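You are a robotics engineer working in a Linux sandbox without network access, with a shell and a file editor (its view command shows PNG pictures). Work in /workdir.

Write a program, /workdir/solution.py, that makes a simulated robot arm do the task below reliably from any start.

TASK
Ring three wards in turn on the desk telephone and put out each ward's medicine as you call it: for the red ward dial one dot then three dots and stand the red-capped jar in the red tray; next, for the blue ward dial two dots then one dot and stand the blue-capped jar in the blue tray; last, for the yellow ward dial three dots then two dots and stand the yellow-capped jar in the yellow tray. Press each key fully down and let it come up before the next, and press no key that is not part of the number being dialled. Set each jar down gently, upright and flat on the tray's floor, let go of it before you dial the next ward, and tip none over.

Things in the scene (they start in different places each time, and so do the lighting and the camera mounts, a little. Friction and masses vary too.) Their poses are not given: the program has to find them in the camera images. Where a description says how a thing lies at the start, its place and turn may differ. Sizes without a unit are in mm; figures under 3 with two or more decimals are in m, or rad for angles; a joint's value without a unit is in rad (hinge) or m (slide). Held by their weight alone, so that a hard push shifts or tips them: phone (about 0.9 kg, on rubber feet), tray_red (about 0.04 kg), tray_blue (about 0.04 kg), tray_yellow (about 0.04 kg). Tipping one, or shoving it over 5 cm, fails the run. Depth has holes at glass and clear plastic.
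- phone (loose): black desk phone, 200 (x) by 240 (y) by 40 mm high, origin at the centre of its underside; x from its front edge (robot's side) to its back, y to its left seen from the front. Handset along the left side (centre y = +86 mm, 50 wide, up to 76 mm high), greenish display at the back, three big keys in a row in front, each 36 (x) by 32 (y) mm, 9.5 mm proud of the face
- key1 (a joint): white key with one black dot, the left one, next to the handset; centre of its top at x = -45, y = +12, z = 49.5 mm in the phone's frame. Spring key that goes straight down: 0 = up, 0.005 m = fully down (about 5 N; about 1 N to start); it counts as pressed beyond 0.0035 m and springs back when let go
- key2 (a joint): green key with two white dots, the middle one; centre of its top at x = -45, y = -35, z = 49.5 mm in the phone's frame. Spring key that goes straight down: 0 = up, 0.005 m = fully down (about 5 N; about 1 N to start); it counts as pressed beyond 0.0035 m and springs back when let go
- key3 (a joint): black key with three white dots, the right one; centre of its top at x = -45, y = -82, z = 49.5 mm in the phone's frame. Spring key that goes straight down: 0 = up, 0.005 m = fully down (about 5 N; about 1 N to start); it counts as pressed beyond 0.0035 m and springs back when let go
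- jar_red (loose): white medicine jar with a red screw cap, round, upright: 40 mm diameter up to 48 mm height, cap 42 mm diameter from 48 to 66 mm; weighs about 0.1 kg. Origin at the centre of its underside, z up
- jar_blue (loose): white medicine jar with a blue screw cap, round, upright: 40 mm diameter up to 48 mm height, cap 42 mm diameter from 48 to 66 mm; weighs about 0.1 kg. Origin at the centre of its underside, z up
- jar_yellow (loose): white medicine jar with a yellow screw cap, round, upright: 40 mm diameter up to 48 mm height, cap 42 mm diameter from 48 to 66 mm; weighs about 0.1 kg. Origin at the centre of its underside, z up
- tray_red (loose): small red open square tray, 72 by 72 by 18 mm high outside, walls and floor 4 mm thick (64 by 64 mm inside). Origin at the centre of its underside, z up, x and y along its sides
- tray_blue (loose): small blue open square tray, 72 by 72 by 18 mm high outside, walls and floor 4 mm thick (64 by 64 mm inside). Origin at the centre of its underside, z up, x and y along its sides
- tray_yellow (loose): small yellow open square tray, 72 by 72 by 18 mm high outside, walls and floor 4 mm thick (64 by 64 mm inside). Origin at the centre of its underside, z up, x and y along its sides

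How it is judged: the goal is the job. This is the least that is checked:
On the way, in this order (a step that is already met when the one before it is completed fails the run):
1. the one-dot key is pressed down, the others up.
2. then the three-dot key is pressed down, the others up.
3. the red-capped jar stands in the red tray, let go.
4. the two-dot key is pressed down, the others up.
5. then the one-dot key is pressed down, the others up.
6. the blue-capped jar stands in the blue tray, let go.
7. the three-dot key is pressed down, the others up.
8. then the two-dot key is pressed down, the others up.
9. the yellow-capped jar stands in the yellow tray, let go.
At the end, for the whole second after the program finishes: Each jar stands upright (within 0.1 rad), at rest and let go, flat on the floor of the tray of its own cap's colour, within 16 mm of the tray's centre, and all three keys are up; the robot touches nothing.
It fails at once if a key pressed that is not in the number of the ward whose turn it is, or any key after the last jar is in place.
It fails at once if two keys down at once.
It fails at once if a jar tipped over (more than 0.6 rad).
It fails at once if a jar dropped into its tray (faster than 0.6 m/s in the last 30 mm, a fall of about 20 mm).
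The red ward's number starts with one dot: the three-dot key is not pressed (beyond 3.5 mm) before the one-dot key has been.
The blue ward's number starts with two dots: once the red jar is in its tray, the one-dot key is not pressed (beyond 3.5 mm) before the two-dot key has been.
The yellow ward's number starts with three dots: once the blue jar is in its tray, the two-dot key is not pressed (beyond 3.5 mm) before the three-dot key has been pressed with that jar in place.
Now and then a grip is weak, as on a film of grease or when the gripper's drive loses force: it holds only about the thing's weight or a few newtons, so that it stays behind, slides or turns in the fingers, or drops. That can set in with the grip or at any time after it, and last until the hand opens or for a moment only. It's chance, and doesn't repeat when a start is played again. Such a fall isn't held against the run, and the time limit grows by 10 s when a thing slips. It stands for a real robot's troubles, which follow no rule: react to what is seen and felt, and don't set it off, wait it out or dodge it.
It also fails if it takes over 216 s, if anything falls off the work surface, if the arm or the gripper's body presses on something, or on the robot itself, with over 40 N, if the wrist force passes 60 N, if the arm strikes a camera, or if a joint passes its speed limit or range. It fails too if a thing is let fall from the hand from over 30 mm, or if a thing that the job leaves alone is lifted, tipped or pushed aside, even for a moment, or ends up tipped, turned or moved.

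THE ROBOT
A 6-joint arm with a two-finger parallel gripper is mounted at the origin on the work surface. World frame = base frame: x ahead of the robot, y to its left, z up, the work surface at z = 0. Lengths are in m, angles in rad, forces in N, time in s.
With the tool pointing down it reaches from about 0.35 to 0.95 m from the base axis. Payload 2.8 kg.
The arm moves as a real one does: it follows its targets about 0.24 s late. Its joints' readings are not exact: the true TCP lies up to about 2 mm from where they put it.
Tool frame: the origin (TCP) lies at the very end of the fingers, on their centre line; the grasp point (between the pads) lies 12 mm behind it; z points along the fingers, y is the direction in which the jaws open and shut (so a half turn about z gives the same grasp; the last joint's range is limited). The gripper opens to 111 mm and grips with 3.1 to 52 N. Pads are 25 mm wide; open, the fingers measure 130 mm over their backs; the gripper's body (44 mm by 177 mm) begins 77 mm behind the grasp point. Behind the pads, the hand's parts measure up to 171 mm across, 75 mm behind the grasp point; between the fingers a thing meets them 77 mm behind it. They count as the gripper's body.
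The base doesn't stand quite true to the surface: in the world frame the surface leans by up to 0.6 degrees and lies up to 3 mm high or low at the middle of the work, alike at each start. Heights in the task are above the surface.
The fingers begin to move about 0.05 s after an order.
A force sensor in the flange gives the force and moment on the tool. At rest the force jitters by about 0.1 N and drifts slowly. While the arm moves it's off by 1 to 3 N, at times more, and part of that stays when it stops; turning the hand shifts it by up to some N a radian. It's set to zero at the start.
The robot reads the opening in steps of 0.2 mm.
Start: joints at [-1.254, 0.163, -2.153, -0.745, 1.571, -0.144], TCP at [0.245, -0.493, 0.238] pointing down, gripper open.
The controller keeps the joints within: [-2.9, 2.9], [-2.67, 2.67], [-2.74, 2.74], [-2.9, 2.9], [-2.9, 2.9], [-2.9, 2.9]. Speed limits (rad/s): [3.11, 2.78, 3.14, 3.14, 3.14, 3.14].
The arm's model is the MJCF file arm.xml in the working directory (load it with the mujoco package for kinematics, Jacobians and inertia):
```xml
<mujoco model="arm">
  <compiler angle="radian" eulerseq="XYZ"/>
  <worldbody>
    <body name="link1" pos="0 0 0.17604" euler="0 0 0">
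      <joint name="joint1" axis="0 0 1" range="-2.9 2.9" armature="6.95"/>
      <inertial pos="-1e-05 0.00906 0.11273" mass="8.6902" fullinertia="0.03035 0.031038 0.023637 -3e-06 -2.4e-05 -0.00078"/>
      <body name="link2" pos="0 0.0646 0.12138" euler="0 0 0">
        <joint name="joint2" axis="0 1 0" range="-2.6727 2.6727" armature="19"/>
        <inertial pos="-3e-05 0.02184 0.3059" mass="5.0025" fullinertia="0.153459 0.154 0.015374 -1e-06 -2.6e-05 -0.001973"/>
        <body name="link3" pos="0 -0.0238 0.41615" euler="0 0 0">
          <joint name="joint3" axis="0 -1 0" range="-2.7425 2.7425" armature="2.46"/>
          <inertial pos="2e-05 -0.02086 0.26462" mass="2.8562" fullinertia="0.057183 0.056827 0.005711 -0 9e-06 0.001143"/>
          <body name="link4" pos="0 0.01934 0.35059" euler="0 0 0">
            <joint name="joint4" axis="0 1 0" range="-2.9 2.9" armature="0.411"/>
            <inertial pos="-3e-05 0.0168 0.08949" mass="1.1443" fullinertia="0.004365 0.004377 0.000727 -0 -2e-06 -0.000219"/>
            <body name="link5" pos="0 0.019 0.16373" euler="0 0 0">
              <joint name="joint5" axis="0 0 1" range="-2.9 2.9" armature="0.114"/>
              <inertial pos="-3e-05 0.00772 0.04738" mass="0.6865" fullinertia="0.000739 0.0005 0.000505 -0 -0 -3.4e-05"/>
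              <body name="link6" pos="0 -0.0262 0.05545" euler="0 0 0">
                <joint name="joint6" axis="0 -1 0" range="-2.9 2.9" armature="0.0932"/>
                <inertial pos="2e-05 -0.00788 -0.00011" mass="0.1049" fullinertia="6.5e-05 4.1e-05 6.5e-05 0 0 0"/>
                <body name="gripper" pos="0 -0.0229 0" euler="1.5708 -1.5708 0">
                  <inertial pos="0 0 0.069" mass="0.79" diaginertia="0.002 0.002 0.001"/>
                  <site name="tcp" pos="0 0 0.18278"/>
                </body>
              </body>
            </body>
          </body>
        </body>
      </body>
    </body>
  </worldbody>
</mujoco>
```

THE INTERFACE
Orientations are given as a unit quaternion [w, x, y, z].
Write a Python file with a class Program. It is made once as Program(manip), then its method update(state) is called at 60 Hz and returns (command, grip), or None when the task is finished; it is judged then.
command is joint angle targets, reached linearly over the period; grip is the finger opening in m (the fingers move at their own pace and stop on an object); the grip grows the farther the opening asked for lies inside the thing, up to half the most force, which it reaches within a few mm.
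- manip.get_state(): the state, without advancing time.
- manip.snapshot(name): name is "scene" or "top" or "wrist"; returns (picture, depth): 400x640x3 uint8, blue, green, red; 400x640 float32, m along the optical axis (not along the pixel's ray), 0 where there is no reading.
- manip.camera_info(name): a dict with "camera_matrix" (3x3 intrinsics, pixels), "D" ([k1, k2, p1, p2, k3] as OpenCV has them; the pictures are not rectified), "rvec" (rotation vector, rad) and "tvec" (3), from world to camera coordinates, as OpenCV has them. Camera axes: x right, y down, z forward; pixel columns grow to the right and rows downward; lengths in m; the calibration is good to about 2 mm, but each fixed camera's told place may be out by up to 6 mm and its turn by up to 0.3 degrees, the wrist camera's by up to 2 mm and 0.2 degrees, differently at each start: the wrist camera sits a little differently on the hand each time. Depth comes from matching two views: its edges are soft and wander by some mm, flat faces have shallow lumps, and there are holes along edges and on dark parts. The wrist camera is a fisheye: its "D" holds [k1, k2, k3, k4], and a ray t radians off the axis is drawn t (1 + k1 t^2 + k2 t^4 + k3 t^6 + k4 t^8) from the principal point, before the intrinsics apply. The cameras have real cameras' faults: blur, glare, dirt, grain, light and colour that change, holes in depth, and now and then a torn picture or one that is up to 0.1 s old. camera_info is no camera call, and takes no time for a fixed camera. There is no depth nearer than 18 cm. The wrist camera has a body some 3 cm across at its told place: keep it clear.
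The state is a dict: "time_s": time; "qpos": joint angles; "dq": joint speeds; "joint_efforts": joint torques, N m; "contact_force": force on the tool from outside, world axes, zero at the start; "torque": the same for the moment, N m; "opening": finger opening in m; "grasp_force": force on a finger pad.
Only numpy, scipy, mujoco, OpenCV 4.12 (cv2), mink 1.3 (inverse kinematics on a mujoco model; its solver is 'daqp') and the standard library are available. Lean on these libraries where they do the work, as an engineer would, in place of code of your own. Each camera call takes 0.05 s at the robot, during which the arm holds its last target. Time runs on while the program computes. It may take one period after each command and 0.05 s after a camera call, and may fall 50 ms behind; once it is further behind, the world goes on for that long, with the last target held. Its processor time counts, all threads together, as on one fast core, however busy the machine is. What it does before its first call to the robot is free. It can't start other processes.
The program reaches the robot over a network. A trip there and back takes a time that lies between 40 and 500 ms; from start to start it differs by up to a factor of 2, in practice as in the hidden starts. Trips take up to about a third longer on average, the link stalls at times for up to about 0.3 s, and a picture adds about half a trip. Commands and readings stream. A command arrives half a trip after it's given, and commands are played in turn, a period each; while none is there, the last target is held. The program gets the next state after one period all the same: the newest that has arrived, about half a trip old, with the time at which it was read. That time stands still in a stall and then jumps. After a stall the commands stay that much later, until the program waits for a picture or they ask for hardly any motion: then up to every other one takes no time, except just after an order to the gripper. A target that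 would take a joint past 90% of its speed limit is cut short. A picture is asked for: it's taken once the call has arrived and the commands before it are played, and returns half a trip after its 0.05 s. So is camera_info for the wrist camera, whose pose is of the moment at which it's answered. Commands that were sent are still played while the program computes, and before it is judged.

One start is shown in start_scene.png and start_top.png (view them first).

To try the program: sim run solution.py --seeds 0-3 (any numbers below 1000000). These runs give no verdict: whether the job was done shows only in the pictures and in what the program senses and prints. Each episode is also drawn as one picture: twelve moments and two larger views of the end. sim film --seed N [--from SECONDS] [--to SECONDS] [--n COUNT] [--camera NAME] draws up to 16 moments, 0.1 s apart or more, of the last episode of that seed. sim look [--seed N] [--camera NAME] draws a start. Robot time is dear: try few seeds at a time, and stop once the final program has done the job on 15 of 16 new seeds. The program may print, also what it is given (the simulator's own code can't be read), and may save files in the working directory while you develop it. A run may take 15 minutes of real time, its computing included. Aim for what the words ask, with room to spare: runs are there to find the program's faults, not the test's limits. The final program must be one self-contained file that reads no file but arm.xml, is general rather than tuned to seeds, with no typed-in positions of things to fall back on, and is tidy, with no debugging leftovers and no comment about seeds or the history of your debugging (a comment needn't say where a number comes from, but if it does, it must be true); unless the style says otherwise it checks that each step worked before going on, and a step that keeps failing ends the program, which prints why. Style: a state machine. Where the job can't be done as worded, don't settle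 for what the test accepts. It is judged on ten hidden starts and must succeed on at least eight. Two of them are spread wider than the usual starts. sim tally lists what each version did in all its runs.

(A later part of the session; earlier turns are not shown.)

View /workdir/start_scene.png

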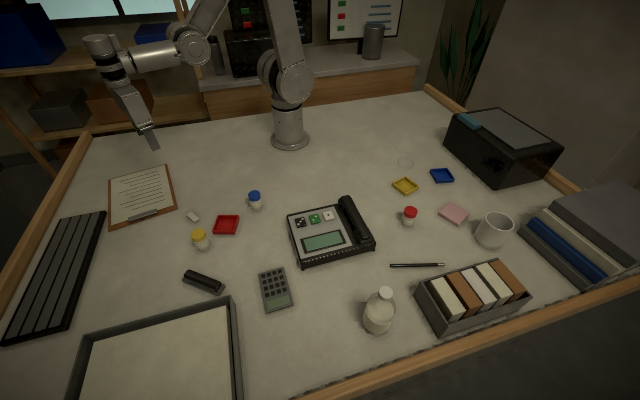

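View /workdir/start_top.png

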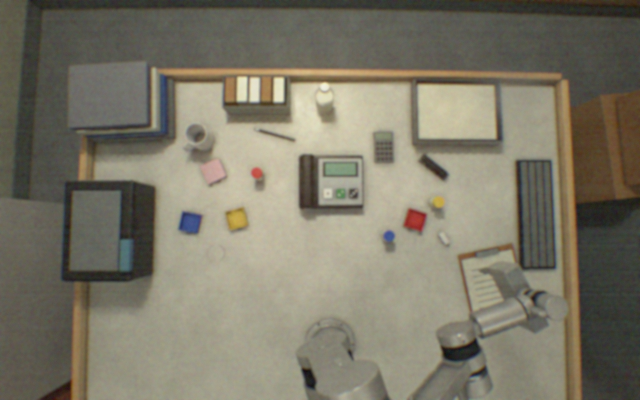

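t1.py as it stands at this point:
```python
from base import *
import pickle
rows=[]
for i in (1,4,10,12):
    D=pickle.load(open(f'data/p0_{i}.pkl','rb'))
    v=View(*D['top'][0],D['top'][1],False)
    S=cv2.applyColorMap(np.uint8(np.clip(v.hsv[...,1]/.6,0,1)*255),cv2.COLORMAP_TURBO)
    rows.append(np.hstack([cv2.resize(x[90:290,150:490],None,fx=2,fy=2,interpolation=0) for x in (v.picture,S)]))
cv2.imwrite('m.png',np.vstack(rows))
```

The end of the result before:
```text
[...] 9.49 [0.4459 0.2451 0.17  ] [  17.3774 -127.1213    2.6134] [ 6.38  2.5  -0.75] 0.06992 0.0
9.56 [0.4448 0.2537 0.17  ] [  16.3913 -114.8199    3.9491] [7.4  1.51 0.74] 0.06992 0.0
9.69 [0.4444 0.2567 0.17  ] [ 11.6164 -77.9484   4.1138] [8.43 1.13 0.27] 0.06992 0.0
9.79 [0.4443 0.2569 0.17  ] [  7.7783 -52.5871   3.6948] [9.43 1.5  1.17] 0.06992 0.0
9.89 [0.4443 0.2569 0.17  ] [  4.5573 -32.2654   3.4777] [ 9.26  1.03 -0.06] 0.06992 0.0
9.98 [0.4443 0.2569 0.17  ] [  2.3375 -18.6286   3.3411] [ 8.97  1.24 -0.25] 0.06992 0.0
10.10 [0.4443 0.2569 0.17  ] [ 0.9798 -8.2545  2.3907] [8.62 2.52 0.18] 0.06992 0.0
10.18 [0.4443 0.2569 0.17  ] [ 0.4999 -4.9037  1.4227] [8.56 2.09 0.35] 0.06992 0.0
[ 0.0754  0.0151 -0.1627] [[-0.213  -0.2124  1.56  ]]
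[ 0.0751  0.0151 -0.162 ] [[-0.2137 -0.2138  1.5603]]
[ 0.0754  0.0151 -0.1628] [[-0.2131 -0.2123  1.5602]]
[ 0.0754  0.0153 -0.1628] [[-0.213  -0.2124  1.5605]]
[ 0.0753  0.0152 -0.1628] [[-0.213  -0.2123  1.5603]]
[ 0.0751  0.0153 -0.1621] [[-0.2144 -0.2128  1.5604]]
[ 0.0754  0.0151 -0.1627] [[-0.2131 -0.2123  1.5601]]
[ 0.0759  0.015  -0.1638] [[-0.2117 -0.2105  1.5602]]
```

```bash
cd /workdir; cat > solution.py <<'E'
"""Ring three wards on the desk telephone and stand each ward's jar in its tray.

The top camera finds everything roughly and gives a height map of the desk; the wrist camera
measures each thing just before it is handled. Key presses and set-downs are ended by force.
Program is the state machine: each state is a generator that yields once per control period and
returns the next state, or raises StepFailed.
"""
from collections import Counter, deque
from dataclasses import dataclass
from enum import Enum, auto

import cv2
import mink
import mujoco
import numpy as np
from scipy import ndimage, sparse
from scipy.sparse.csgraph import dijkstra

cv2.setNumThreads(1)

# The job and its things (m, rad).
WARDS = (("red", (1, 3)), ("blue", (2, 1)), ("yellow", (3, 2)))
HUES = {"red": (0, 24), "yellow": (52, 20), "blue": (226, 30), "green": (135, 40)}  # mid, spread
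PHONE_HALF, PHONE_HEIGHT = (0.100, 0.120), 0.040
HANDSET_Y, HANDSET_HALF_WIDTH, HANDSET_HEIGHT = 0.086, 0.025, 0.076
KEYS = {1: (-0.045, 0.012), 2: (-0.045, -0.035), 3: (-0.045, -0.082)}
KEY_HALF, KEY_HEIGHT, KEY_TRAVEL = (0.018, 0.016), 0.0495, 0.005
JAR_HEIGHT, CAP_DIAMETER, CAP_LENGTH = 0.066, 0.042, 0.018
TRAY_SIDE, TRAY_HEIGHT, TRAY_FLOOR = 0.072, 0.018, 0.004

# How the arm goes about it (m, rad, s, N).
PERIOD = 1 / 60
REACH = (0.40, 0.88)        # radii at which the hand can work low over the desk
LOOK_HEIGHT = 0.17          # fingertips above the desk when looking and travelling
GRIP_DEPTH = 0.023          # fingertips below the top of the cap
CARRY_CLEARANCE = 0.032     # under a carried jar: enough for it to slide right out of the fingers
OPEN, SQUEEZE, SHUT = 0.070, 0.028, 0.0
TRAVEL_SPEED, CARRY_SPEED, NEAR_SPEED, TURN_SPEED = 0.40, 0.19, 0.07, 1.3
KEY_BOTTOM_FORCE = 7.0      # more than the key's spring gives at full travel
TOUCH_FORCE = 2.5
PLACE_TOLERANCE, UPRIGHT_TOLERANCE = 0.010, 0.12
MAX_FAILURES = 4            # of one state for one ward


class StepFailed(Exception):
    """A state's check showed that the step did not work."""


def wrap(angle):
    return (angle + np.pi) % (2 * np.pi) - np.pi


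def bearing(xy):
    return np.arctan2(xy[1], xy[0])


def rotation_2d(angle):
    c, s = np.cos(angle), np.sin(angle)
    return np.array([[c, -s], [s, c]])


def fill_gaps(image, known):
    """Give each unknown cell the value of the nearest known one."""
    nearest = ndimage.distance_transform_edt(~known, return_distances=False, return_indices=True)
    return image[tuple(nearest)]


def centred_grid(shape, cell):
    """The xy offset of each cell of a grid from the grid's middle."""
    return (np.moveaxis(np.indices(shape), 0, -1) - (np.array(shape) - 1) / 2) * cell


def in_box(xy, centre, half):
    return np.all(np.abs(xy - centre) <= half, axis=-1)


# ------------------------------------------------------------------------------------- seeing

@dataclass
class Cap:
    top: np.ndarray         # centre of the cap's top
    height: float           # of the top, above the desk
    lean: np.ndarray        # horizontal part of the top's normal


@dataclass
class Keypad:
    yaw: float
    tops: dict              # number of dots -> centre of the key's top


class View:
    """One picture with its depth, in world coordinates and with colours relative to the desk."""

    _ray_tables = {}

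    def __init__(self, picture, depth, info):
        self.matrix, self.distortion, self.rvec, self.tvec = (
            np.array(info[key], float) for key in ("camera_matrix", "D", "rvec", "tvec"))
        self.lens = cv2.fisheye if len(self.distortion) == 4 else cv2
        rotation = cv2.Rodrigues(self.rvec)[0]
        self.origin = -rotation.T @ self.tvec
        self.rays = self._camera_rays(depth.shape) @ rotation
        self.valid = depth > 0
        self.points = self.origin + self.rays * depth[..., None]
        self.plane = self._fit_desk()
        self.height = fill_gaps(self.points[..., 2] - self.desk_z(self.points[..., :2]), self.valid)
        white = np.median(picture[np.abs(self.height) < 0.004][::7], axis=0)
        balanced = cv2.GaussianBlur(picture, (3, 3), 0) / np.maximum(white, 1)
        self.hue, self.saturation, self.value = cv2.split(
            cv2.cvtColor(balanced.astype(np.float32), cv2.COLOR_BGR2HSV))

    def _camera_rays(self, shape):
        key = self.matrix.tobytes()
        if key not in self._ray_tables:
            pixels = np.indices(shape, float)[::-1].reshape(2, -1).T.copy()
            flat = self.lens.undistortPoints(pixels[:, None], self.matrix, self.distortion)
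            self._ray_tables[key] = np.dstack([flat.reshape(*shape, 2), np.ones(shape)])
        return self._ray_tables[key]

    def _fit_desk(self):
        points = self.points[self.valid][::11]
        points = points[(np.abs(points[:, 2]) < 0.025) & (points[:, 0] > 0.1)
                        & (np.hypot(points[:, 0], points[:, 1]) < 0.95)]
        if len(points) < 300:
            raise StepFailed("the picture shows too little of the desk")
        terms = np.c_[points[:, :2], np.ones(len(points))]
        plane = np.array([0, 0, np.median(points[:, 2])])
        for band in (0.010, 0.006, 0.004, 0.003):
            near = np.abs(terms @ plane - points[:, 2]) < band
            plane = np.linalg.lstsq(terms[near], points[near, 2], rcond=None)[0]
        return plane

    def desk_z(self, xy):
        return xy @ self.plane[:2] + self.plane[2]

    def _on_level(self, rays, height):
        """Where rays meet the level at a height above the desk."""
        normal = np.r_[-self.plane[:2], 1]
        reach = (self.plane[2] + height - self.origin @ normal) / (rays @ normal)
        return (self.origin + rays * reach[:, None])[:, :2]

    def _sample(self, image, xy, height):
        """The image's values at a grid of places on a level above the desk."""
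        points = np.dstack([xy, self.desk_z(xy) + height]).reshape(-1, 1, 3)
        pixels = self.lens.projectPoints(points, self.rvec, self.tvec, self.matrix,
                                         self.distortion)[0].reshape(xy.shape)
        return cv2.remap(image.astype(np.float32), pixels.astype(np.float32), None,
                         cv2.INTER_LINEAR, borderMode=cv2.BORDER_REPLICATE)

    def _strength(self, colour):
        """Saturation where the hue is the colour's, zero elsewhere."""
        hue, spread = HUES[colour]
        matches = np.abs((self.hue - hue + 180) % 360 - 180) < spread
        return self.saturation * (matches & (self.value > 0.06))

    def _best_patch(self, colour, heights, size, least_width, below_top, near, radius):
        """Pixels and centre of the patch that best fits a thing's colour, height and size."""
        strength = self._strength(colour)
        allowed = (self.height > heights[0]) & (self.height < heights[1])
        best, best_score = None, 0.12
        for threshold in (0.14, 0.2, 0.27, 0.35, 0.45, 0.56, 0.68):
            mask = (allowed & (strength > threshold)).astype(np.uint8)
            _, labels, stats, _ = cv2.connectedComponentsWithStats(mask)
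            for label in np.flatnonzero(stats[1:, cv2.CC_STAT_AREA] >= 20) + 1:
                left, top, width, rows, _ = stats[label]
                row, column = np.nonzero(labels[top:top + rows, left:left + width] == label)
                pixels = (row + top, column + left)
                if self.valid[pixels].mean() < 0.3:
                    continue
                height = np.median(self.height[pixels])
                xy = self._on_level(self.rays[pixels], height - below_top)
                centre, sides, _ = cv2.minAreaRect((1000 * xy).astype(np.float32))
                centre, (short, long) = np.array(centre) / 1000, np.sort(sides) / 1000
                if near is None:
                    if not (REACH[0] - 0.06 < np.hypot(*centre) < REACH[1] and centre[0] > 0.15):
                        continue
                elif np.linalg.norm(centre - near) > radius:
                    continue
                misfit = np.hypot(long - size, max(least_width - short, 0)) / (0.22 * size)
                score = np.median(strength[pixels]) * np.exp(-0.5 * misfit ** 2)
                if score > best_score:
                    best, best_score = (pixels, centre), score
        return best

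    def find_tray(self, colour, near=None, radius=0.06):
        """The centre of the tray's floor."""
        found = self._best_patch(colour, (-0.01, 0.028), TRAY_SIDE, TRAY_SIDE - 0.004, -0.007,
                                 near, radius)
        if found is None:
            raise StepFailed(f"the {colour} tray is not to be seen")
        return np.r_[found[1], self.desk_z(found[1]) + TRAY_FLOOR]

    def find_cap(self, colour, near=None, radius=0.15):
        found = self._best_patch(colour, (0.028, 0.15), CAP_DIAMETER, CAP_LENGTH, 0.005,
                                 near, radius)
        if found is None:
            raise StepFailed(f"the {colour} jar is not to be seen")
        pixels, centre = found
        points = self.points[pixels][self.valid[pixels]]
        offsets = points[:, :2] - centre
        middle = np.linalg.norm(offsets, axis=1) < 0.3 * CAP_DIAMETER
        if middle.sum() < 8:
            raise StepFailed(f"the {colour} cap gives no depth")
        fit = np.linalg.lstsq(np.c_[offsets[middle], np.ones(middle.sum())], points[middle, 2],
                              rcond=None)[0]
        return Cap(np.r_[centre, fit[2]], fit[2] - self.desk_z(centre), self.plane[:2] - fit[:2])

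    def find_keypad(self, near, yaw):
        """Match the three raised keys to the depth, close to a guess of the middle key."""
        cell, face = 0.001, PHONE_HEIGHT
        places = near + centred_grid((131, 231), cell) @ rotation_2d(yaw).T
        relief = np.clip(self._sample(self.height, places, KEY_HEIGHT), face, KEY_HEIGHT)
        offsets = centred_grid((65, 149), cell)
        spots = {dots: np.subtract(xy, KEYS[2]) for dots, xy in KEYS.items()}
        matches = []
        for turn in np.radians(np.arange(-10, 10.5)):
            local = offsets @ rotation_2d(turn)
            template = sum(in_box(local, spot, KEY_HALF) for spot in spots.values())
            scores = cv2.matchTemplate(relief, template.astype(np.float32), cv2.TM_CCOEFF_NORMED)
            _, score, _, (column, row) = cv2.minMaxLoc(scores)
            matches.append((score, turn, row + 32, column + 74))
        score, turn, row, column = max(matches)
        if score < 0.65:
            raise StepFailed("the three keys are not to be seen")
        axes = rotation_2d(yaw + turn)
        tops, green, light = {}, {}, {}
        for dots, spot in spots.items():
            xy = places[row, column] + axes @ spot
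            patch = xy + centred_grid((24, 20), cell) @ axes.T
            height, green[dots], light[dots] = (
                np.median(self._sample(image, patch, KEY_HEIGHT))
                for image in (self.height, self._strength("green"), self.value))
            if abs(height - KEY_HEIGHT) > 0.004:
                raise StepFailed(f"key {dots} is not up")
            tops[dots] = np.r_[xy, self.desk_z(xy) + height]
        if green[2] <= green[1] or light[1] <= light[3]:
            raise StepFailed("the keys are not white, green and black")
        return Keypad(yaw + turn, tops)


class DeskMap:
    """Heights above the desk from the top camera, with the jars kept apart as they move."""

    CELL, LOW, SHAPE = 0.005, np.array([0.10, -0.80]), (180, 320)
    TALLEST = 0.22          # anything higher over the desk is the robot

    def __init__(self, view):
        self.places = self.LOW + np.moveaxis(np.indices(self.SHAPE), 0, -1) * self.CELL
        keep = view.valid & (view.height < self.TALLEST)
        cells = np.round((view.points[keep][:, :2] - self.LOW) / self.CELL).astype(int)
        inside = np.all((cells >= 0) & (cells < self.SHAPE), axis=1)
        grid = np.full(self.SHAPE, -1.0)
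        np.maximum.at(grid, tuple(cells[inside].T), view.height[keep][inside])
        known = grid > -1
        grid = ndimage.median_filter(np.maximum(fill_gaps(grid, known), 0), 3)
        blind = ndimage.binary_opening(~known, np.ones((2, 2)))     # may hide something clear
        grid[blind] = np.maximum(ndimage.maximum_filter(grid, 5), TRAY_HEIGHT)[blind]
        self.heights = grid.astype(np.float32)

    def erase_jar(self, xy):
        distance = np.linalg.norm(self.places - xy, axis=-1)
        around = np.median(self.heights[np.abs(distance - 0.04) < self.CELL])
        self.heights[distance < 0.034] = around

    def shift(self, offset):
        self.places = self.places + offset

    def find_phone(self):
        """The middle key's rough place and the phone's yaw, from the phone's shape."""
        relief = np.minimum(self.heights, 0.08)
        offsets = centred_grid((69, 69), self.CELL)
        matches = []
        for yaw in np.radians(np.arange(-180, 180, 5)):
            local = offsets @ rotation_2d(yaw)
            template = PHONE_HEIGHT * in_box(local, 0, PHONE_HALF)
            template[in_box(local, (0, HANDSET_Y), (PHONE_HALF[0], HANDSET_HALF_WIDTH))] = (
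                HANDSET_HEIGHT - 0.006)
            errors = cv2.matchTemplate(relief, template.astype(np.float32), cv2.TM_SQDIFF)
            error, _, (column, row), _ = cv2.minMaxLoc(errors)
            matches.append((error / np.sum(template ** 2), yaw, row + 34, column + 34))
        error, yaw, row, column = min(matches)
        if error > 0.35:
            raise StepFailed("the phone is not to be seen")
        return self.places[row, column] + rotation_2d(yaw) @ KEYS[2], yaw

    def _with_jars(self, caps):
        heights = self.heights.copy()
        for cap in caps:
            under = np.linalg.norm(self.places - cap.top[:2], axis=-1) < CAP_DIAMETER / 2 + 0.003
            heights[under] = cap.height
        return heights

    def _spread(self, heights, radius):
        size = 2 * round(radius / self.CELL) + 1
        return cv2.dilate(heights, cv2.getStructuringElement(cv2.MORPH_ELLIPSE, (size, size)))

    def best_yaw(self, xy, tip_height, caps, wanted=None):
        """The hand's yaw that leaves the open fingers and the body most room at a place."""
        heights = self._with_jars(caps) - tip_height + 0.008
        close = (np.linalg.norm(self.places - xy, axis=-1) < 0.15) & (heights > 0)
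        offsets, rises = self.places[close] - xy, heights[close]
        on_body = rises > 0.08
        half = np.c_[np.where(on_body, 0.022, 0.014),
                     np.where(on_body, 0.089, OPEN / 2 + 0.010 + 0.25 * rises)]

        def merit(yaw):
            outside = np.maximum(np.abs(offsets @ rotation_2d(yaw)) - half, 0)
            gaps = np.linalg.norm(outside, axis=1)
            room = gaps.min(initial=0.03) - 1e-4 * np.sum(gaps == 0)
            if wanted is None:
                return room - 0.002 * abs(yaw - bearing(xy))
            return min(room, 0.008) - 0.01 * abs(np.sin(yaw - wanted))

        return max(bearing(xy) + np.radians(np.arange(-90, 91, 5)), key=merit)

    def carry_route(self, start, goal, caps):
        """Places from start to goal over the clearest desk, and the least height for a jar."""
        heights = self._with_jars(caps)
        floor = np.maximum(self._spread(heights, 0.042), self._spread(heights, 0.105) - 0.12)
        crowding = ndimage.gaussian_filter(self._spread(heights, 0.055), 2)
        radius = np.linalg.norm(self.places, axis=-1)
        out_of_reach = np.maximum(REACH[0] + 0.01 - radius, 0) + np.maximum(radius - REACH[1], 0)
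        cost = (1 + 150 * np.maximum(floor - 0.006, 0) + 60 * crowding + 1e4 * out_of_reach)[::2, ::2]
        places = self.places[::2, ::2].reshape(-1, 2)
        index = np.arange(cost.size).reshape(cost.shape)
        pairs = ((index[:-1], index[1:]), (index[:, :-1], index[:, 1:]),
                 (index[:-1, :-1], index[1:, 1:]), (index[:-1, 1:], index[1:, :-1]))
        a, b = (np.concatenate([pair[side].ravel() for pair in pairs]) for side in (0, 1))
        weights = (cost.flat[a] + cost.flat[b]) * np.linalg.norm(places[a] - places[b], axis=1)
        first, last = (np.argmin(np.linalg.norm(places - xy, axis=1)) for xy in (start, goal))
        graph = sparse.csr_matrix((weights, (a, b)), shape=(cost.size, cost.size))
        towards_goal = dijkstra(graph, directed=False, indices=last, return_predecessors=True)[1]
        nodes = [first]
        while nodes[-1] != last:
            nodes.append(towards_goal[nodes[-1]])
        route = ndimage.gaussian_filter1d(places[nodes], 1.5, axis=0, mode="nearest")
        route = np.vstack([start, route[1:-1], goal])
        cells = ((route - self.places[0, 0]) / self.CELL).T
        least = ndimage.map_coordinates(floor, cells, order=0, mode="nearest")
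        steps_apart = np.abs(np.subtract.outer(*[np.arange(len(route))] * 2))
        return route, np.max(least - 0.006 * np.maximum(steps_apart - 2, 0), axis=1)


def cap_in_hand(picture, info, colour):
    """The direction, in the wrist camera's frame, of the middle of the cap between the fingers."""
    hue, saturation, _ = cv2.split(cv2.cvtColor(
        cv2.GaussianBlur(picture, (5, 5), 0).astype(np.float32), cv2.COLOR_BGR2HSV))
    return hue, saturation


# ------------------------------------------------------------------------------------- moving

class Arm:
    """Moves of the downward hand. A pose is [x, y, z, yaw], with yaw the tool's x heading."""

    def __init__(self):
        model = mujoco.MjModel.from_xml_path("arm.xml")
        self.target, self.measured = mink.Configuration(model), mink.Configuration(model)
        self.task = mink.FrameTask("tcp", "site", position_cost=1, orientation_cost=1)
        self.limits = [mink.ConfigurationLimit(model, min_distance_from_limits=0.02)]
        self.forces = deque(maxlen=18)
        self.state = self.pose = self.tcp = None
        self.grip = OPEN

    def read(self, state):
        if self.state is None or state["time_s"] > self.state["time_s"]:
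            self.forces.append(state["contact_force"][2])
        self.state = state
        self.measured.update(np.array(state["qpos"]))
        self.tool = self.measured.get_transform_frame_to_world("tcp", "site")
        self.tcp = self.tool.translation()
        if self.pose is None:
            self.target.update(np.array(state["qpos"]))
            self.pose = np.r_[self.tcp, bearing(self.tool.rotation().as_matrix()[:, 0])]

    def command(self):
        return self.target.q.copy(), self.grip

    def upward_force(self, samples=18):
        return np.mean(list(self.forces)[-samples:])

    def aim(self, pose):
        self.pose = np.array(pose)
        turn = mink.SO3.from_rpy_radians(np.pi, 0, pose[3])
        self.task.set_target(mink.SE3.from_rotation_and_translation(turn, self.pose[:3]))
        for _ in range(2):
            step = mink.solve_ik(self.target, [self.task], 1, "daqp", 1e-5, limits=self.limits)
            self.target.integrate_inplace(step, 1)

    def follow(self, poses, speed, ease=0.5, stop=None):
        """Pass through poses, easing in and out; end early if stop() comes true."""
        poses = np.vstack([self.pose, poses])
        steps = np.diff(poses, axis=0)
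        spans = np.maximum(np.linalg.norm(steps[:, :3], axis=1) / speed,
                           np.abs(steps[:, 3]) / TURN_SPEED)
        times = np.r_[0, np.cumsum(spans + 1e-6)]
        ticks = np.arange(-ease / 2 - PERIOD, times[-1] + ease / 2 + 2 * PERIOD, PERIOD)
        track = np.column_stack([np.interp(ticks, times, column) for column in poses.T])
        window = np.hanning(2 * int(ease / PERIOD / 2) + 1)
        for pose in ndimage.convolve1d(track, window / window.sum(), axis=0, mode="nearest"):
            self.aim(pose)
            yield
            if stop and stop():
                return

    def to_height(self, z, speed, **options):
        yield from self.follow([[*self.pose[:2], z, self.pose[3]]], speed, **options)

    def swing_to(self, xy, z, yaw):
        """Go to a pose on an arc about the base, which keeps the hand within reach."""
        start = [np.hypot(*self.pose[:2]), bearing(self.pose), *self.pose[2:]]
        radius, angle, zs, yaws = np.linspace(start, [np.hypot(*xy), bearing(xy), z, yaw], 20).T
        yield from self.follow(np.c_[radius * np.cos(angle), radius * np.sin(angle), zs, yaws],
                               TRAVEL_SPEED, ease=0.7)

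    def wait(self, seconds, until=None):
        """Hold the target; return whether until() came true in the time."""
        for _ in range(round(seconds / PERIOD)):
            if until and until():
                return True
            yield
        return False

    def settle(self, tolerance=0.001):
        def arrived():
            return (np.linalg.norm(self.tcp - self.pose[:3]) < tolerance
                    and np.abs(self.target.q - self.measured.q).max() < 10 * tolerance)

        if not (yield from self.wait(3.0, arrived)):
            raise StepFailed("the arm did not reach its target")

    def feel_down(self, lowest, speed, force):
        """Sink until the hand is pushed up with a force; return the height then, or None."""
        yield from self.wait(0.25)
        rest = self.upward_force()

        def pushed():
            return self.upward_force(5) - rest > force

        yield from self.to_height(lowest, speed, ease=0.1, stop=pushed)
        if (yield from self.wait(1.2, pushed)):
            return self.tcp[2]
        return None


# ---------------------------------------------------------------------------- the state machine

class State(Enum):
    SURVEY = auto()
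    FIND_KEYS = auto()
    PRESS_KEY = auto()
    FIND_TRAY = auto()
    FIND_JAR = auto()
    GRASP = auto()
    CARRY = auto()
    SET_DOWN = auto()
    CHECK_JAR = auto()
    STAND_CLEAR = auto()
    PARK = auto()
    DONE = auto()


class Program:
    def __init__(self, manip):
        self.manip = manip
        self.arm = Arm()
        self.ward = 0               # whose turn it is
        self.dialled = 0            # keys pressed so far for that ward
        self.home = self.map = self.desk = self.keypad = self.rough_keys = None
        self.caps, self.trays = {}, {}
        self.map_aligned = False
        # state -> (what it does, the state to go to if it fails)
        self.states = {
            State.SURVEY: (self.survey, State.STAND_CLEAR),
            State.FIND_KEYS: (self.find_keys, State.STAND_CLEAR),
            State.PRESS_KEY: (self.press_key, State.FIND_KEYS),
            State.FIND_TRAY: (self.find_tray, State.STAND_CLEAR),
            State.FIND_JAR: (self.find_jar, State.STAND_CLEAR),
            State.GRASP: (self.grasp, State.FIND_JAR),
            State.CARRY: (self.carry, State.FIND_JAR),
            State.SET_DOWN: (self.set_down, State.CHECK_JAR),
            State.CHECK_JAR: (self.check_jar, State.FIND_TRAY),
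            State.STAND_CLEAR: (self.stand_clear, State.STAND_CLEAR),
            State.PARK: (self.park, State.PARK),
        }
        self.machine = self.run()

    def update(self, state):
        self.arm.read(state)
        try:
            next(self.machine)
        except StopIteration:
            return None
        return self.arm.command()

    def run(self):
        self.home = self.arm.pose.copy()
        failures = Counter()
        state = State.SURVEY
        while state is not State.DONE:
            action, on_failure = self.states[state]
            try:
                state = yield from action()
            except StepFailed as reason:
                print(f"{self.arm.state['time_s']:.1f} s: {state.name} failed: {reason}")
                failures[state, self.ward] += 1
                if failures[state, self.ward] >= MAX_FAILURES:
                    print(f"Giving up: {state.name} keeps failing.")
                    return
                state = on_failure
        print("All three wards are rung and their jars stand in their trays.")

    # Helpers

    @property
    def colour(self):
        return WARDS[self.ward][0]

    def other_caps(self):
        return [cap for colour, cap in self.caps.items() if colour != self.colour]

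    def desk_z(self, xy):
        return xy[:2] @ self.desk[:2] + self.desk[2]

    def rise(self):
        z = self.desk_z(self.arm.pose) + LOOK_HEIGHT
        if self.arm.pose[2] < z - 0.02:
            yield from self.arm.to_height(z, 0.15, ease=0.4)

    def look_at(self, xy, yaw=None):
        yield from self.rise()
        self.arm.grip = OPEN
        xy = xy * np.clip(np.hypot(*xy), *REACH) / np.hypot(*xy)
        yield from self.arm.swing_to(xy, self.desk_z(xy) + LOOK_HEIGHT,
                                     bearing(xy) if yaw is None else yaw)
        yield from self.arm.settle()

    def measure(self, find, place):
        """Apply find to wrist pictures until two agree on the place of what it finds."""
        info = self.manip.camera_info("wrist")
        places, reason = [], StepFailed("the wrist camera's pictures disagree")
        for _ in range(5):
            try:
                view = View(*self.manip.snapshot("wrist"), info)
                found = find(view)
            except StepFailed as failure:
                reason = failure
                continue
            if any(np.linalg.norm(place(found) - earlier) < 0.003 for earlier in places):
                return found
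            places.append(place(found))
        raise reason

    def holding(self):
        return abs(self.arm.state["opening"] - CAP_DIAMETER) < 0.005

    def check_holding(self):
        if not self.holding():
            raise StepFailed(f"the {self.colour} jar slipped from the fingers")

    # States

    def survey(self):
        """Map the desk and find the phone, the jars and the trays roughly."""
        yield from self.arm.settle()
        view = View(*self.manip.snapshot("top"), self.manip.camera_info("top"))
        self.desk, self.map, self.map_aligned = view.plane, DeskMap(view), False
        for colour, _ in WARDS[self.ward:]:
            self.caps[colour] = view.find_cap(colour)
            self.trays[colour] = view.find_tray(colour)
            self.map.erase_jar(self.caps[colour].top[:2])
        self.rough_keys = self.map.find_phone()
        return State.FIND_KEYS if self.dialled < len(WARDS[self.ward][1]) else State.FIND_TRAY

    def find_keys(self):
        xy, yaw = self.rough_keys
        yield from self.look_at(xy, self.key_yaw(xy, yaw))
        self.keypad = self.measure(lambda view: view.find_keypad(xy, yaw),
                                   lambda keypad: keypad.tops[1])
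        return State.PRESS_KEY

    @staticmethod
    def key_yaw(xy, yaw):
        return bearing(xy) + wrap(2 * (yaw - bearing(xy))) / 2

    def press_key(self):
        """Push the next key onto its stop with the shut fingers, and let it come up."""
        arm, number = self.arm, WARDS[self.ward][1]
        x, y, top = self.keypad.tops[number[self.dialled]]
        yaw = self.key_yaw((x, y), self.keypad.yaw)
        arm.grip = SHUT
        yield from arm.follow([[x, y, top + 0.02, yaw]], 0.15)
        if not (yield from arm.wait(2.0, lambda: arm.state["opening"] < 0.004)):
            raise StepFailed("the fingers did not shut")
        yield from arm.to_height(top + 0.005, 0.04, ease=0.3)
        yield from arm.settle()
        bottom = yield from arm.feel_down(top - KEY_TRAVEL - 0.007, 0.003, KEY_BOTTOM_FORCE)
        yield from arm.wait(1.0)
        yield from arm.to_height(top + 0.02, 0.05, ease=0.3)
        yield from arm.settle(0.005)
        if bottom is None:
            raise StepFailed("the key's stop was not felt")
        self.dialled += 1
        return State.PRESS_KEY if self.dialled < len(number) else State.FIND_TRAY

    def find_tray(self):
        rough = self.trays[self.colour][:2]
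        yield from self.look_at(rough)
        tray = self.measure(lambda view: view.find_tray(self.colour, rough), lambda floor: floor)
        self.trays[self.colour] = tray
        if not self.map_aligned:
            self.map.shift(tray[:2] - rough)
            self.map_aligned = True
        return State.FIND_JAR

    def find_jar(self):
        self.arm.grip = OPEN
        for _ in range(3):
            guess = self.caps[self.colour].top[:2]
            yield from self.look_at(guess)
            cap = self.measure(lambda view: view.find_cap(self.colour, guess), lambda cap: cap.top)
            self.caps[self.colour] = cap
            if np.linalg.norm(cap.top[:2] - guess) < 0.03:
                break
        if cap.height < JAR_HEIGHT - 0.01:
            raise StepFailed(f"the {self.colour} jar is lying down")
        return State.GRASP

    def grasp(self):
        arm, cap = self.arm, self.caps[self.colour]
        x, y, top = cap.top
        yaw = self.map.best_yaw(cap.top[:2], cap.height - GRIP_DEPTH, self.other_caps())
        yield from arm.follow([[x, y, top + 0.07, yaw], [x, y, top + 0.02, yaw]], 0.15)
        yield from arm.settle(0.003)
        yield from arm.to_height(top - GRIP_DEPTH, NEAR_SPEED)
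        yield from arm.settle()
        arm.grip = SQUEEZE
        yield from arm.wait(2.0, lambda: arm.state["grasp_force"] > 10 and self.holding())
        yield from arm.wait(0.2)
        if not self.holding():
            raise StepFailed(f"the fingers did not close on the {self.colour} cap")
        self.manip.snapshot("wrist")
        return State.CARRY

    def carry(self):
        """Take the jar to above its tray, low and over open desk, watching the grip."""
        arm, cap, tray = self.arm, self.caps[self.colour], self.trays[self.colour]
        hang = JAR_HEIGHT - GRIP_DEPTH
        route, least = self.map.carry_route(arm.pose[:2], tray[:2], self.other_caps())
        desk = np.linspace(cap.top[2] - cap.height, tray[2] - TRAY_FLOOR, len(route))
        zs = desk + np.maximum(least, 0) + CARRY_CLEARANCE + hang
        yaw = self.map.best_yaw(tray[:2], TRAY_FLOOR + hang, self.other_caps())
        yaws = np.linspace(arm.pose[3], yaw, len(route))

        def slipped():
            if self.holding():
                cap.top[:2] = arm.tcp[:2]
            return not self.holding()

        yield from arm.to_height(zs[0], NEAR_SPEED, stop=slipped)
        self.check_holding()
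        yield from arm.follow(np.c_[route, zs, yaws], CARRY_SPEED, stop=slipped)
        self.check_holding()
        yield from arm.settle(0.002)
        self.check_holding()
        return State.SET_DOWN

    def set_down(self):
        arm, tray = self.arm, self.trays[self.colour]
        self.manip.snapshot("wrist")
        standing = tray[2] + JAR_HEIGHT - GRIP_DEPTH
        yield from arm.to_height(standing + 0.005, 0.05)
        yield from arm.settle()
        touch = yield from arm.feel_down(standing - 0.005, 0.003, TOUCH_FORCE)
        if touch is not None:
            yield from arm.to_height(touch, 0.02, ease=0.1)
            yield from arm.wait(0.3)
        return State.CHECK_JAR

    def check_jar(self):
        """Let go, back off and see that the jar stands in the middle of its tray."""
        arm, colour = self.arm, self.colour
        xy = self.trays[colour][:2]
        arm.grip = OPEN
        if not (yield from arm.wait(2.0, lambda: arm.state["opening"] > OPEN - 0.004)):
            raise StepFailed("the fingers did not open")
        yield from arm.to_height(arm.pose[2] + 0.03, NEAR_SPEED, ease=0.3)
        yield from self.look_at(xy, arm.pose[3])
        cap, tray = self.measure(
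            lambda view: (view.find_cap(colour, xy), view.find_tray(colour, xy)),
            lambda found: np.r_[found[0].top, found[1]])
        self.caps[colour], self.trays[colour] = cap, tray
        offset = cap.top - tray - [0, 0, JAR_HEIGHT]
        if (np.linalg.norm(offset[:2]) > PLACE_TOLERANCE or abs(offset[2]) > 0.004
                or np.linalg.norm(cap.lean) > UPRIGHT_TOLERANCE):
            raise StepFailed(f"the {colour} jar does not stand in the middle of its tray")
        self.ward, self.dialled = self.ward + 1, 0
        return State.FIND_KEYS if self.ward < len(WARDS) else State.PARK

    def stand_clear(self):
        """Get out of the top camera's way."""
        if self.desk is not None:
            yield from self.rise()
        yield from self.arm.swing_to(self.home[:2], *self.home[2:])
        return State.SURVEY

    def park(self):
        yield from self.arm.settle()
        return State.DONE
E
cat > tail.py <<'E'


import pickle, os, time as _time
class _M:
    def __init__(s, m, p): s.m, s.p = m, p; s.info = {}
    def camera_info(s, n):
        s.info[n] = s.m.camera_info(n); return s.info[n]
    def snapshot(s, n):
        r = s.m.snapshot(n); s.p.shots.append((s.p.cur, s.p.ward, n, r[0], r[1], s.info.get(n) if n == 'wrist' else s.m.camera_info(n), s.p.arm.state)); return r
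    def get_state(s): return s.m.get_state()
_Base = Program
class Program(_Base):
    def __init__(s, m):
        s.shots, s.log, s.cur = [], [], None
        super().__init__(_M(m, s))
        np.set_printoptions(precision=4, suppress=True, linewidth=160)
        s.line = []
        for k, (f, n) in list(s.states.items()): s.states[k] = (s._w(k, f), n)
    def _w(s, k, f):
        def g():
            s.cur = k.name; s.line.append('%s@%.0f' % (k.name[:9], s.arm.state['time_s']))
            w = s.ward
            r = yield from f()
            if k.name == 'CHECK_JAR':
                c = WARDS[w][0]; print(c, 'offset', (s.caps[c].top - s.trays[c] - [0, 0, .066]) * 1e3, 'lean', s.caps[c].lean)
            return r
        return g
    def update(s, st):
        try: r = super().update(st)
        except Exception:
            import traceback; print(traceback.format_exc()); r = None
        s.log.append((s.cur, s.ward, st, s.arm.pose.copy(), s.arm.tcp.copy(), s.arm.grip))
        if r is None or st['time_s'] > 250:
            os.makedirs('/workdir/runs', exist_ok=True)
            n = '%d_%d' % (_time.time() % 1e6, np.random.default_rng().integers(1000))
            print(' '.join(s.line), '\nsaved', n)
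            pickle.dump((s.log, s.shots), open(f'/workdir/runs/{n}.pkl', 'wb'))
            return None
        return r
E
cat > t4.py <<'E'
from solution import *
import pickle,glob,time
np.set_printoptions(precision=3,suppress=True,linewidth=150)
tiles=[]
for i in range(13):
    D=pickle.load(open(f'data/p0_{i}.pkl','rb'));t=time.time()
    v=View(*D['top'][0],D['top'][1]);M=DeskMap(v);caps={};tr={}
    for c,_ in WARDS:
        caps[c]=v.find_cap(c);tr[c]=v.find_tray(c);M.erase_jar(caps[c].top[:2])
    print(i+1,M.find_phone(),[ (caps[c].top[:2],round(caps[c].height,3),tr[c][:2]) for c in caps],round(time.time()-t,2))
    im=cv2.applyColorMap(np.uint8(np.clip(M._with_jars(caps.values())/.2,0,1)*255),cv2.COLORMAP_TURBO);im=cv2.resize(im,None,fx=2,fy=2,interpolation=0)
    px=lambda p:((p-M.LOW)/M.CELL*2)[...,::-1].astype(np.int32)
    for c,col in zip(caps,((0,0,255),(255,150,0),(0,255,255))):
        o=[caps[k] for k in caps if k!=c];t=time.time()
        r,l=M.carry_route(caps[c].top[:2],tr[c][:2],o)
        print('   ',c,round(np.linalg.norm(np.diff(r,axis=0),axis=1).sum(),2),l.max().round(3),l.mean().round(3),round(time.time()-t,2))
        cv2.polylines(im,[px(r)],False,col)
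        for p in (caps[c].top[:2],tr[c][:2]):
            y=M.best_yaw(p,.043,o);d=rotation_2d(y)@[0,.045];cv2.polylines(im,[px(np.array([p-d,p+d]))],False,(255,255,255),2)
        caps[c]=Cap(tr[c]+[0,0,.066],.07,0)
    tiles.append(im[::-1,::-1])
cv2.imwrite('m.png',np.vstack([np.hstack(tiles[i:i+3]) for i in (0,3,6,9)]))
for f in sorted(glob.glob('data/p1_*')):
    log,shots=pickle.load(open(f,'rb'))
    for n,im,dp,info,st in shots:
        t=time.time();v=View(im,dp,info);xy=v.origin[:2]*(1-.075/np.hypot(*v.origin[:2]))
        for fn in ([lambda:v.find_keypad(xy,.1 if '13' in f else -.52)] if 'phone' in n else [lambda:v.find_cap('blue',xy),lambda:v.find_tray('blue',xy)]):
            try: print(fn(),round(time.time()-t,2))
            except StepFailed as e: print(e)
E
python3 t4.py
```

View /workdir/m.png

```text
1 (array([ 0.577, -0.042]), np.float64(-0.2617993877991494)) [(array([ 0.631, -0.202]), np.float64(0.065), array([0.525, 0.481])), (array([0.425, 0.361]), np.float64(0.063), array([ 0.414, -0.311])), (array([ 0.588, -0.281]), np.float64(0.063), array([0.528, 0.191]))] 0.53
    red 0.86 0.017 0.008 0.03
    blue 0.69 0.046 0.01 0.03
    yellow 0.56 0.02 0.008 0.03
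2 (array([ 0.44, -0.05]), np.float64(0.0)) [(array([0.516, 0.157]), np.float64(0.067), array([0.543, 0.358])), (array([ 0.504, -0.368]), np.float64(0.063), array([0.564, 0.247])), (array([ 0.436, -0.301]), np.float64(0.065), array([ 0.587, -0.327]))] 0.3
    red 0.23 0.018 0.01 0.02
    blue 0.71 0.054 0.011 0.02
    yellow 0.18 0.018 0.012 0.02
3 (array([ 0.593, -0.084]), np.float64(0.08726646259971647)) [(array([0.551, 0.376]), np.float64(0.062), array([ 0.43 , -0.483])), (array([0.625, 0.266]), np.float64(0.062), array([ 0.604, -0.362])), (array([0.475, 0.332]), np.float64(0.061), array([ 0.393, -0.328]))] 0.3
    red 0.91 0.029 0.007 0.02
    blue 0.76 0.017 0.007 0.02
    yellow 0.68 0.045 0.01 0.02
4 (array([ 0.624, -0.038]), np.float64(-0.4363323129985824)) [(array([0.463, 0.341]), np.float64(0.066), array([0.593, 0.231])), (array([ 0.567, -0.255]), np.float64(0.064), array([ 0.504, -0.336])), (array([ 0.469, -0.215]), np.float64(0.064), array([0.554, 0.346]))] 0.3
    red 0.19 0.027 0.013 0.02
    blue 0.1 0.017 0.015 0.02
    yellow 0.59 0.016 0.008 0.02
5 (array([0.571, 0.003]), np.float64(-0.3490658503988659)) [(array([0.499, 0.246]), np.float64(0.064), array([ 0.537, -0.422])), (array([ 0.359, -0.286]), np.float64(0.064), array([0.5 , 0.43])), (array([0.306, 0.359]), np.float64(0.064), array([ 0.557, -0.174]))] 0.3
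    red 0.74 0.056 0.012 0.02
    blue 0.75 0.019 0.009 0.02
    yellow 0.65 0.018 0.007 0.02
6 (array([ 0.467, -0.032]), np.float64(-0.2617993877991494)) [(array([0.452, 0.192]), np.float64(0.062), array([ 0.343, -0.353])), (array([0.41 , 0.378]), np.float64(0.065), array([ 0.519, -0.477])), (array([ 0.48 , -0.297]), np.float64(0.06), array([0.656, 0.274]))] 0.3
    red 1.02 0.015 0.007 0.02
    blue 1.07 0.038 0.008 0.02
    yellow 0.71 0.018 0.008 0.02
7 (array([ 0.484, -0.013]), np.float64(-0.5235987755982988)) [(array([ 0.493, -0.191]), np.float64(0.066), array([ 0.641, -0.312])), (array([ 0.524, -0.495]), np.float64(0.063), array([0.438, 0.274])), (array([0.455, 0.424]), np.float64(0.069), array([0.609, 0.289]))] 0.3
    red 0.19 0.019 0.014 0.02
    blue 1.04 0.038 0.009 0.02
    yellow 0.21 0.057 0.027 0.02
8 (array([ 0.478, -0.014]), np.float64(0.08726646259971647)) [(array([ 0.451, -0.429]), np.float64(0.061), array([0.624, 0.222])), (array([0.445, 0.259]), np.float64(0.065), array([ 0.343, -0.319])), (array([0.537, 0.334]), np.float64(0.065), array([ 0.552, -0.298]))] 0.32
    red 0.81 0.022 0.007 0.03
    blue 1.11 0.018 0.007 0.02
    yellow 0.82 0.044 0.009 0.02
9 (array([ 0.626, -0.055]), np.float64(0.2617993877991494)) [(array([ 0.508, -0.354]), np.float64(0.064), array([0.48 , 0.309])), (array([0.582, 0.388]), np.float64(0.063), array([ 0.419, -0.512])), (array([0.606, 0.266]), np.float64(0.065), array([ 0.581, -0.244]))] 0.31
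    red 0.67 0.025 0.007 0.02
    blue 0.96 0.052 0.01 0.02
    yellow 0.61 0.019 0.006 0.02
10 (array([ 0.495, -0.013]), np.float64(0.3490658503988659)) [(array([ 0.557, -0.268]), np.float64(0.062), array([0.413, 0.273])), (array([ 0.487, -0.47 ]), np.float64(0.063), array([ 0.408, -0.17 ])), (array([0.476, 0.361]), np.float64(0.064), array([0.496, 0.47 ]))] 0.32
    red 0.83 0.056 0.011 0.02
    blue 0.32 0.03 0.011 0.02
    yellow 0.21 0.045 0.02 0.02
11 (array([0.464, 0.037]), np.float64(-0.5235987755982988)) [(array([ 0.539, -0.211]), np.float64(0.061), array([ 0.431, -0.288])), (array([0.388, 0.483]), np.float64(0.063), array([0.539, 0.327])), (array([ 0.547, -0.323]), np.float64(0.066), array([0.381, 0.258]))] 0.32
    red 0.15 0.037 0.021 0.02
    blue 0.22 0.054 0.026 0.02
    yellow 0.92 0.051 0.01 0.02
12 (array([0.492, 0.098]), np.float64(-0.2617993877991494)) [(array([ 0.535, -0.149]), np.float64(0.065), array([ 0.676, -0.19 ])), (array([0.396, 0.451]), np.float64(0.063), array([0.628, 0.357])), (array([0.399, 0.325]), np.float64(0.068), array([ 0.446, -0.441]))] 0.31
    red 0.15 0.01 0.008 0.02
    blue 0.26 0.052 0.02 0.02
    yellow 0.79 0.045 0.017 0.03
13 (array([ 0.547, -0.017]), np.float64(-0.2617993877991494)) [(array([0.508, 0.316]), np.float64(0.065), array([ 0.672, -0.233])), (array([0.55 , 0.387]), np.float64(0.062), array([ 0.522, -0.4  ])), (array([0.373, 0.288]), np.float64(0.067), array([ 0.504, -0.26 ]))] 0.42
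    red 0.76 0.027 0.008 0.03
    blue 0.89 0.021 0.008 0.03
    yellow 0.59 0.053 0.012 0.03
Keypad(yaw=np.float64(0.08254670748005671), tops={1: array([0.475, 0.034, 0.054]), 2: array([ 0.479, -0.013,  0.054]), 3: array([ 0.483, -0.06 ,  0.054])}) 0.2
Keypad(yaw=np.float64(0.1174532925199433), tops={1: array([0.473, 0.034, 0.054]), 2: array([ 0.479, -0.013,  0.053]), 3: array([ 0.484, -0.06 ,  0.054])}) 0.17
Cap(top=array([0.442, 0.259, 0.071]), height=np.float64(0.06586902281013873), lean=array([-0.009, -0.006])) 0.1
the blue tray is not to be seen
the blue jar is not to be seen
[ 0.344 -0.314  0.007] 0.12
key 3 is not up
the three keys are not to be seen
the blue jar is not to be seen
[0.549 0.329 0.01 ] 0.13
Cap(top=array([0.395, 0.484, 0.074]), height=np.float64(0.0654041277263403), lean=array([-0.003, -0.003])) 0.09
the blue tray is not to be seen
```

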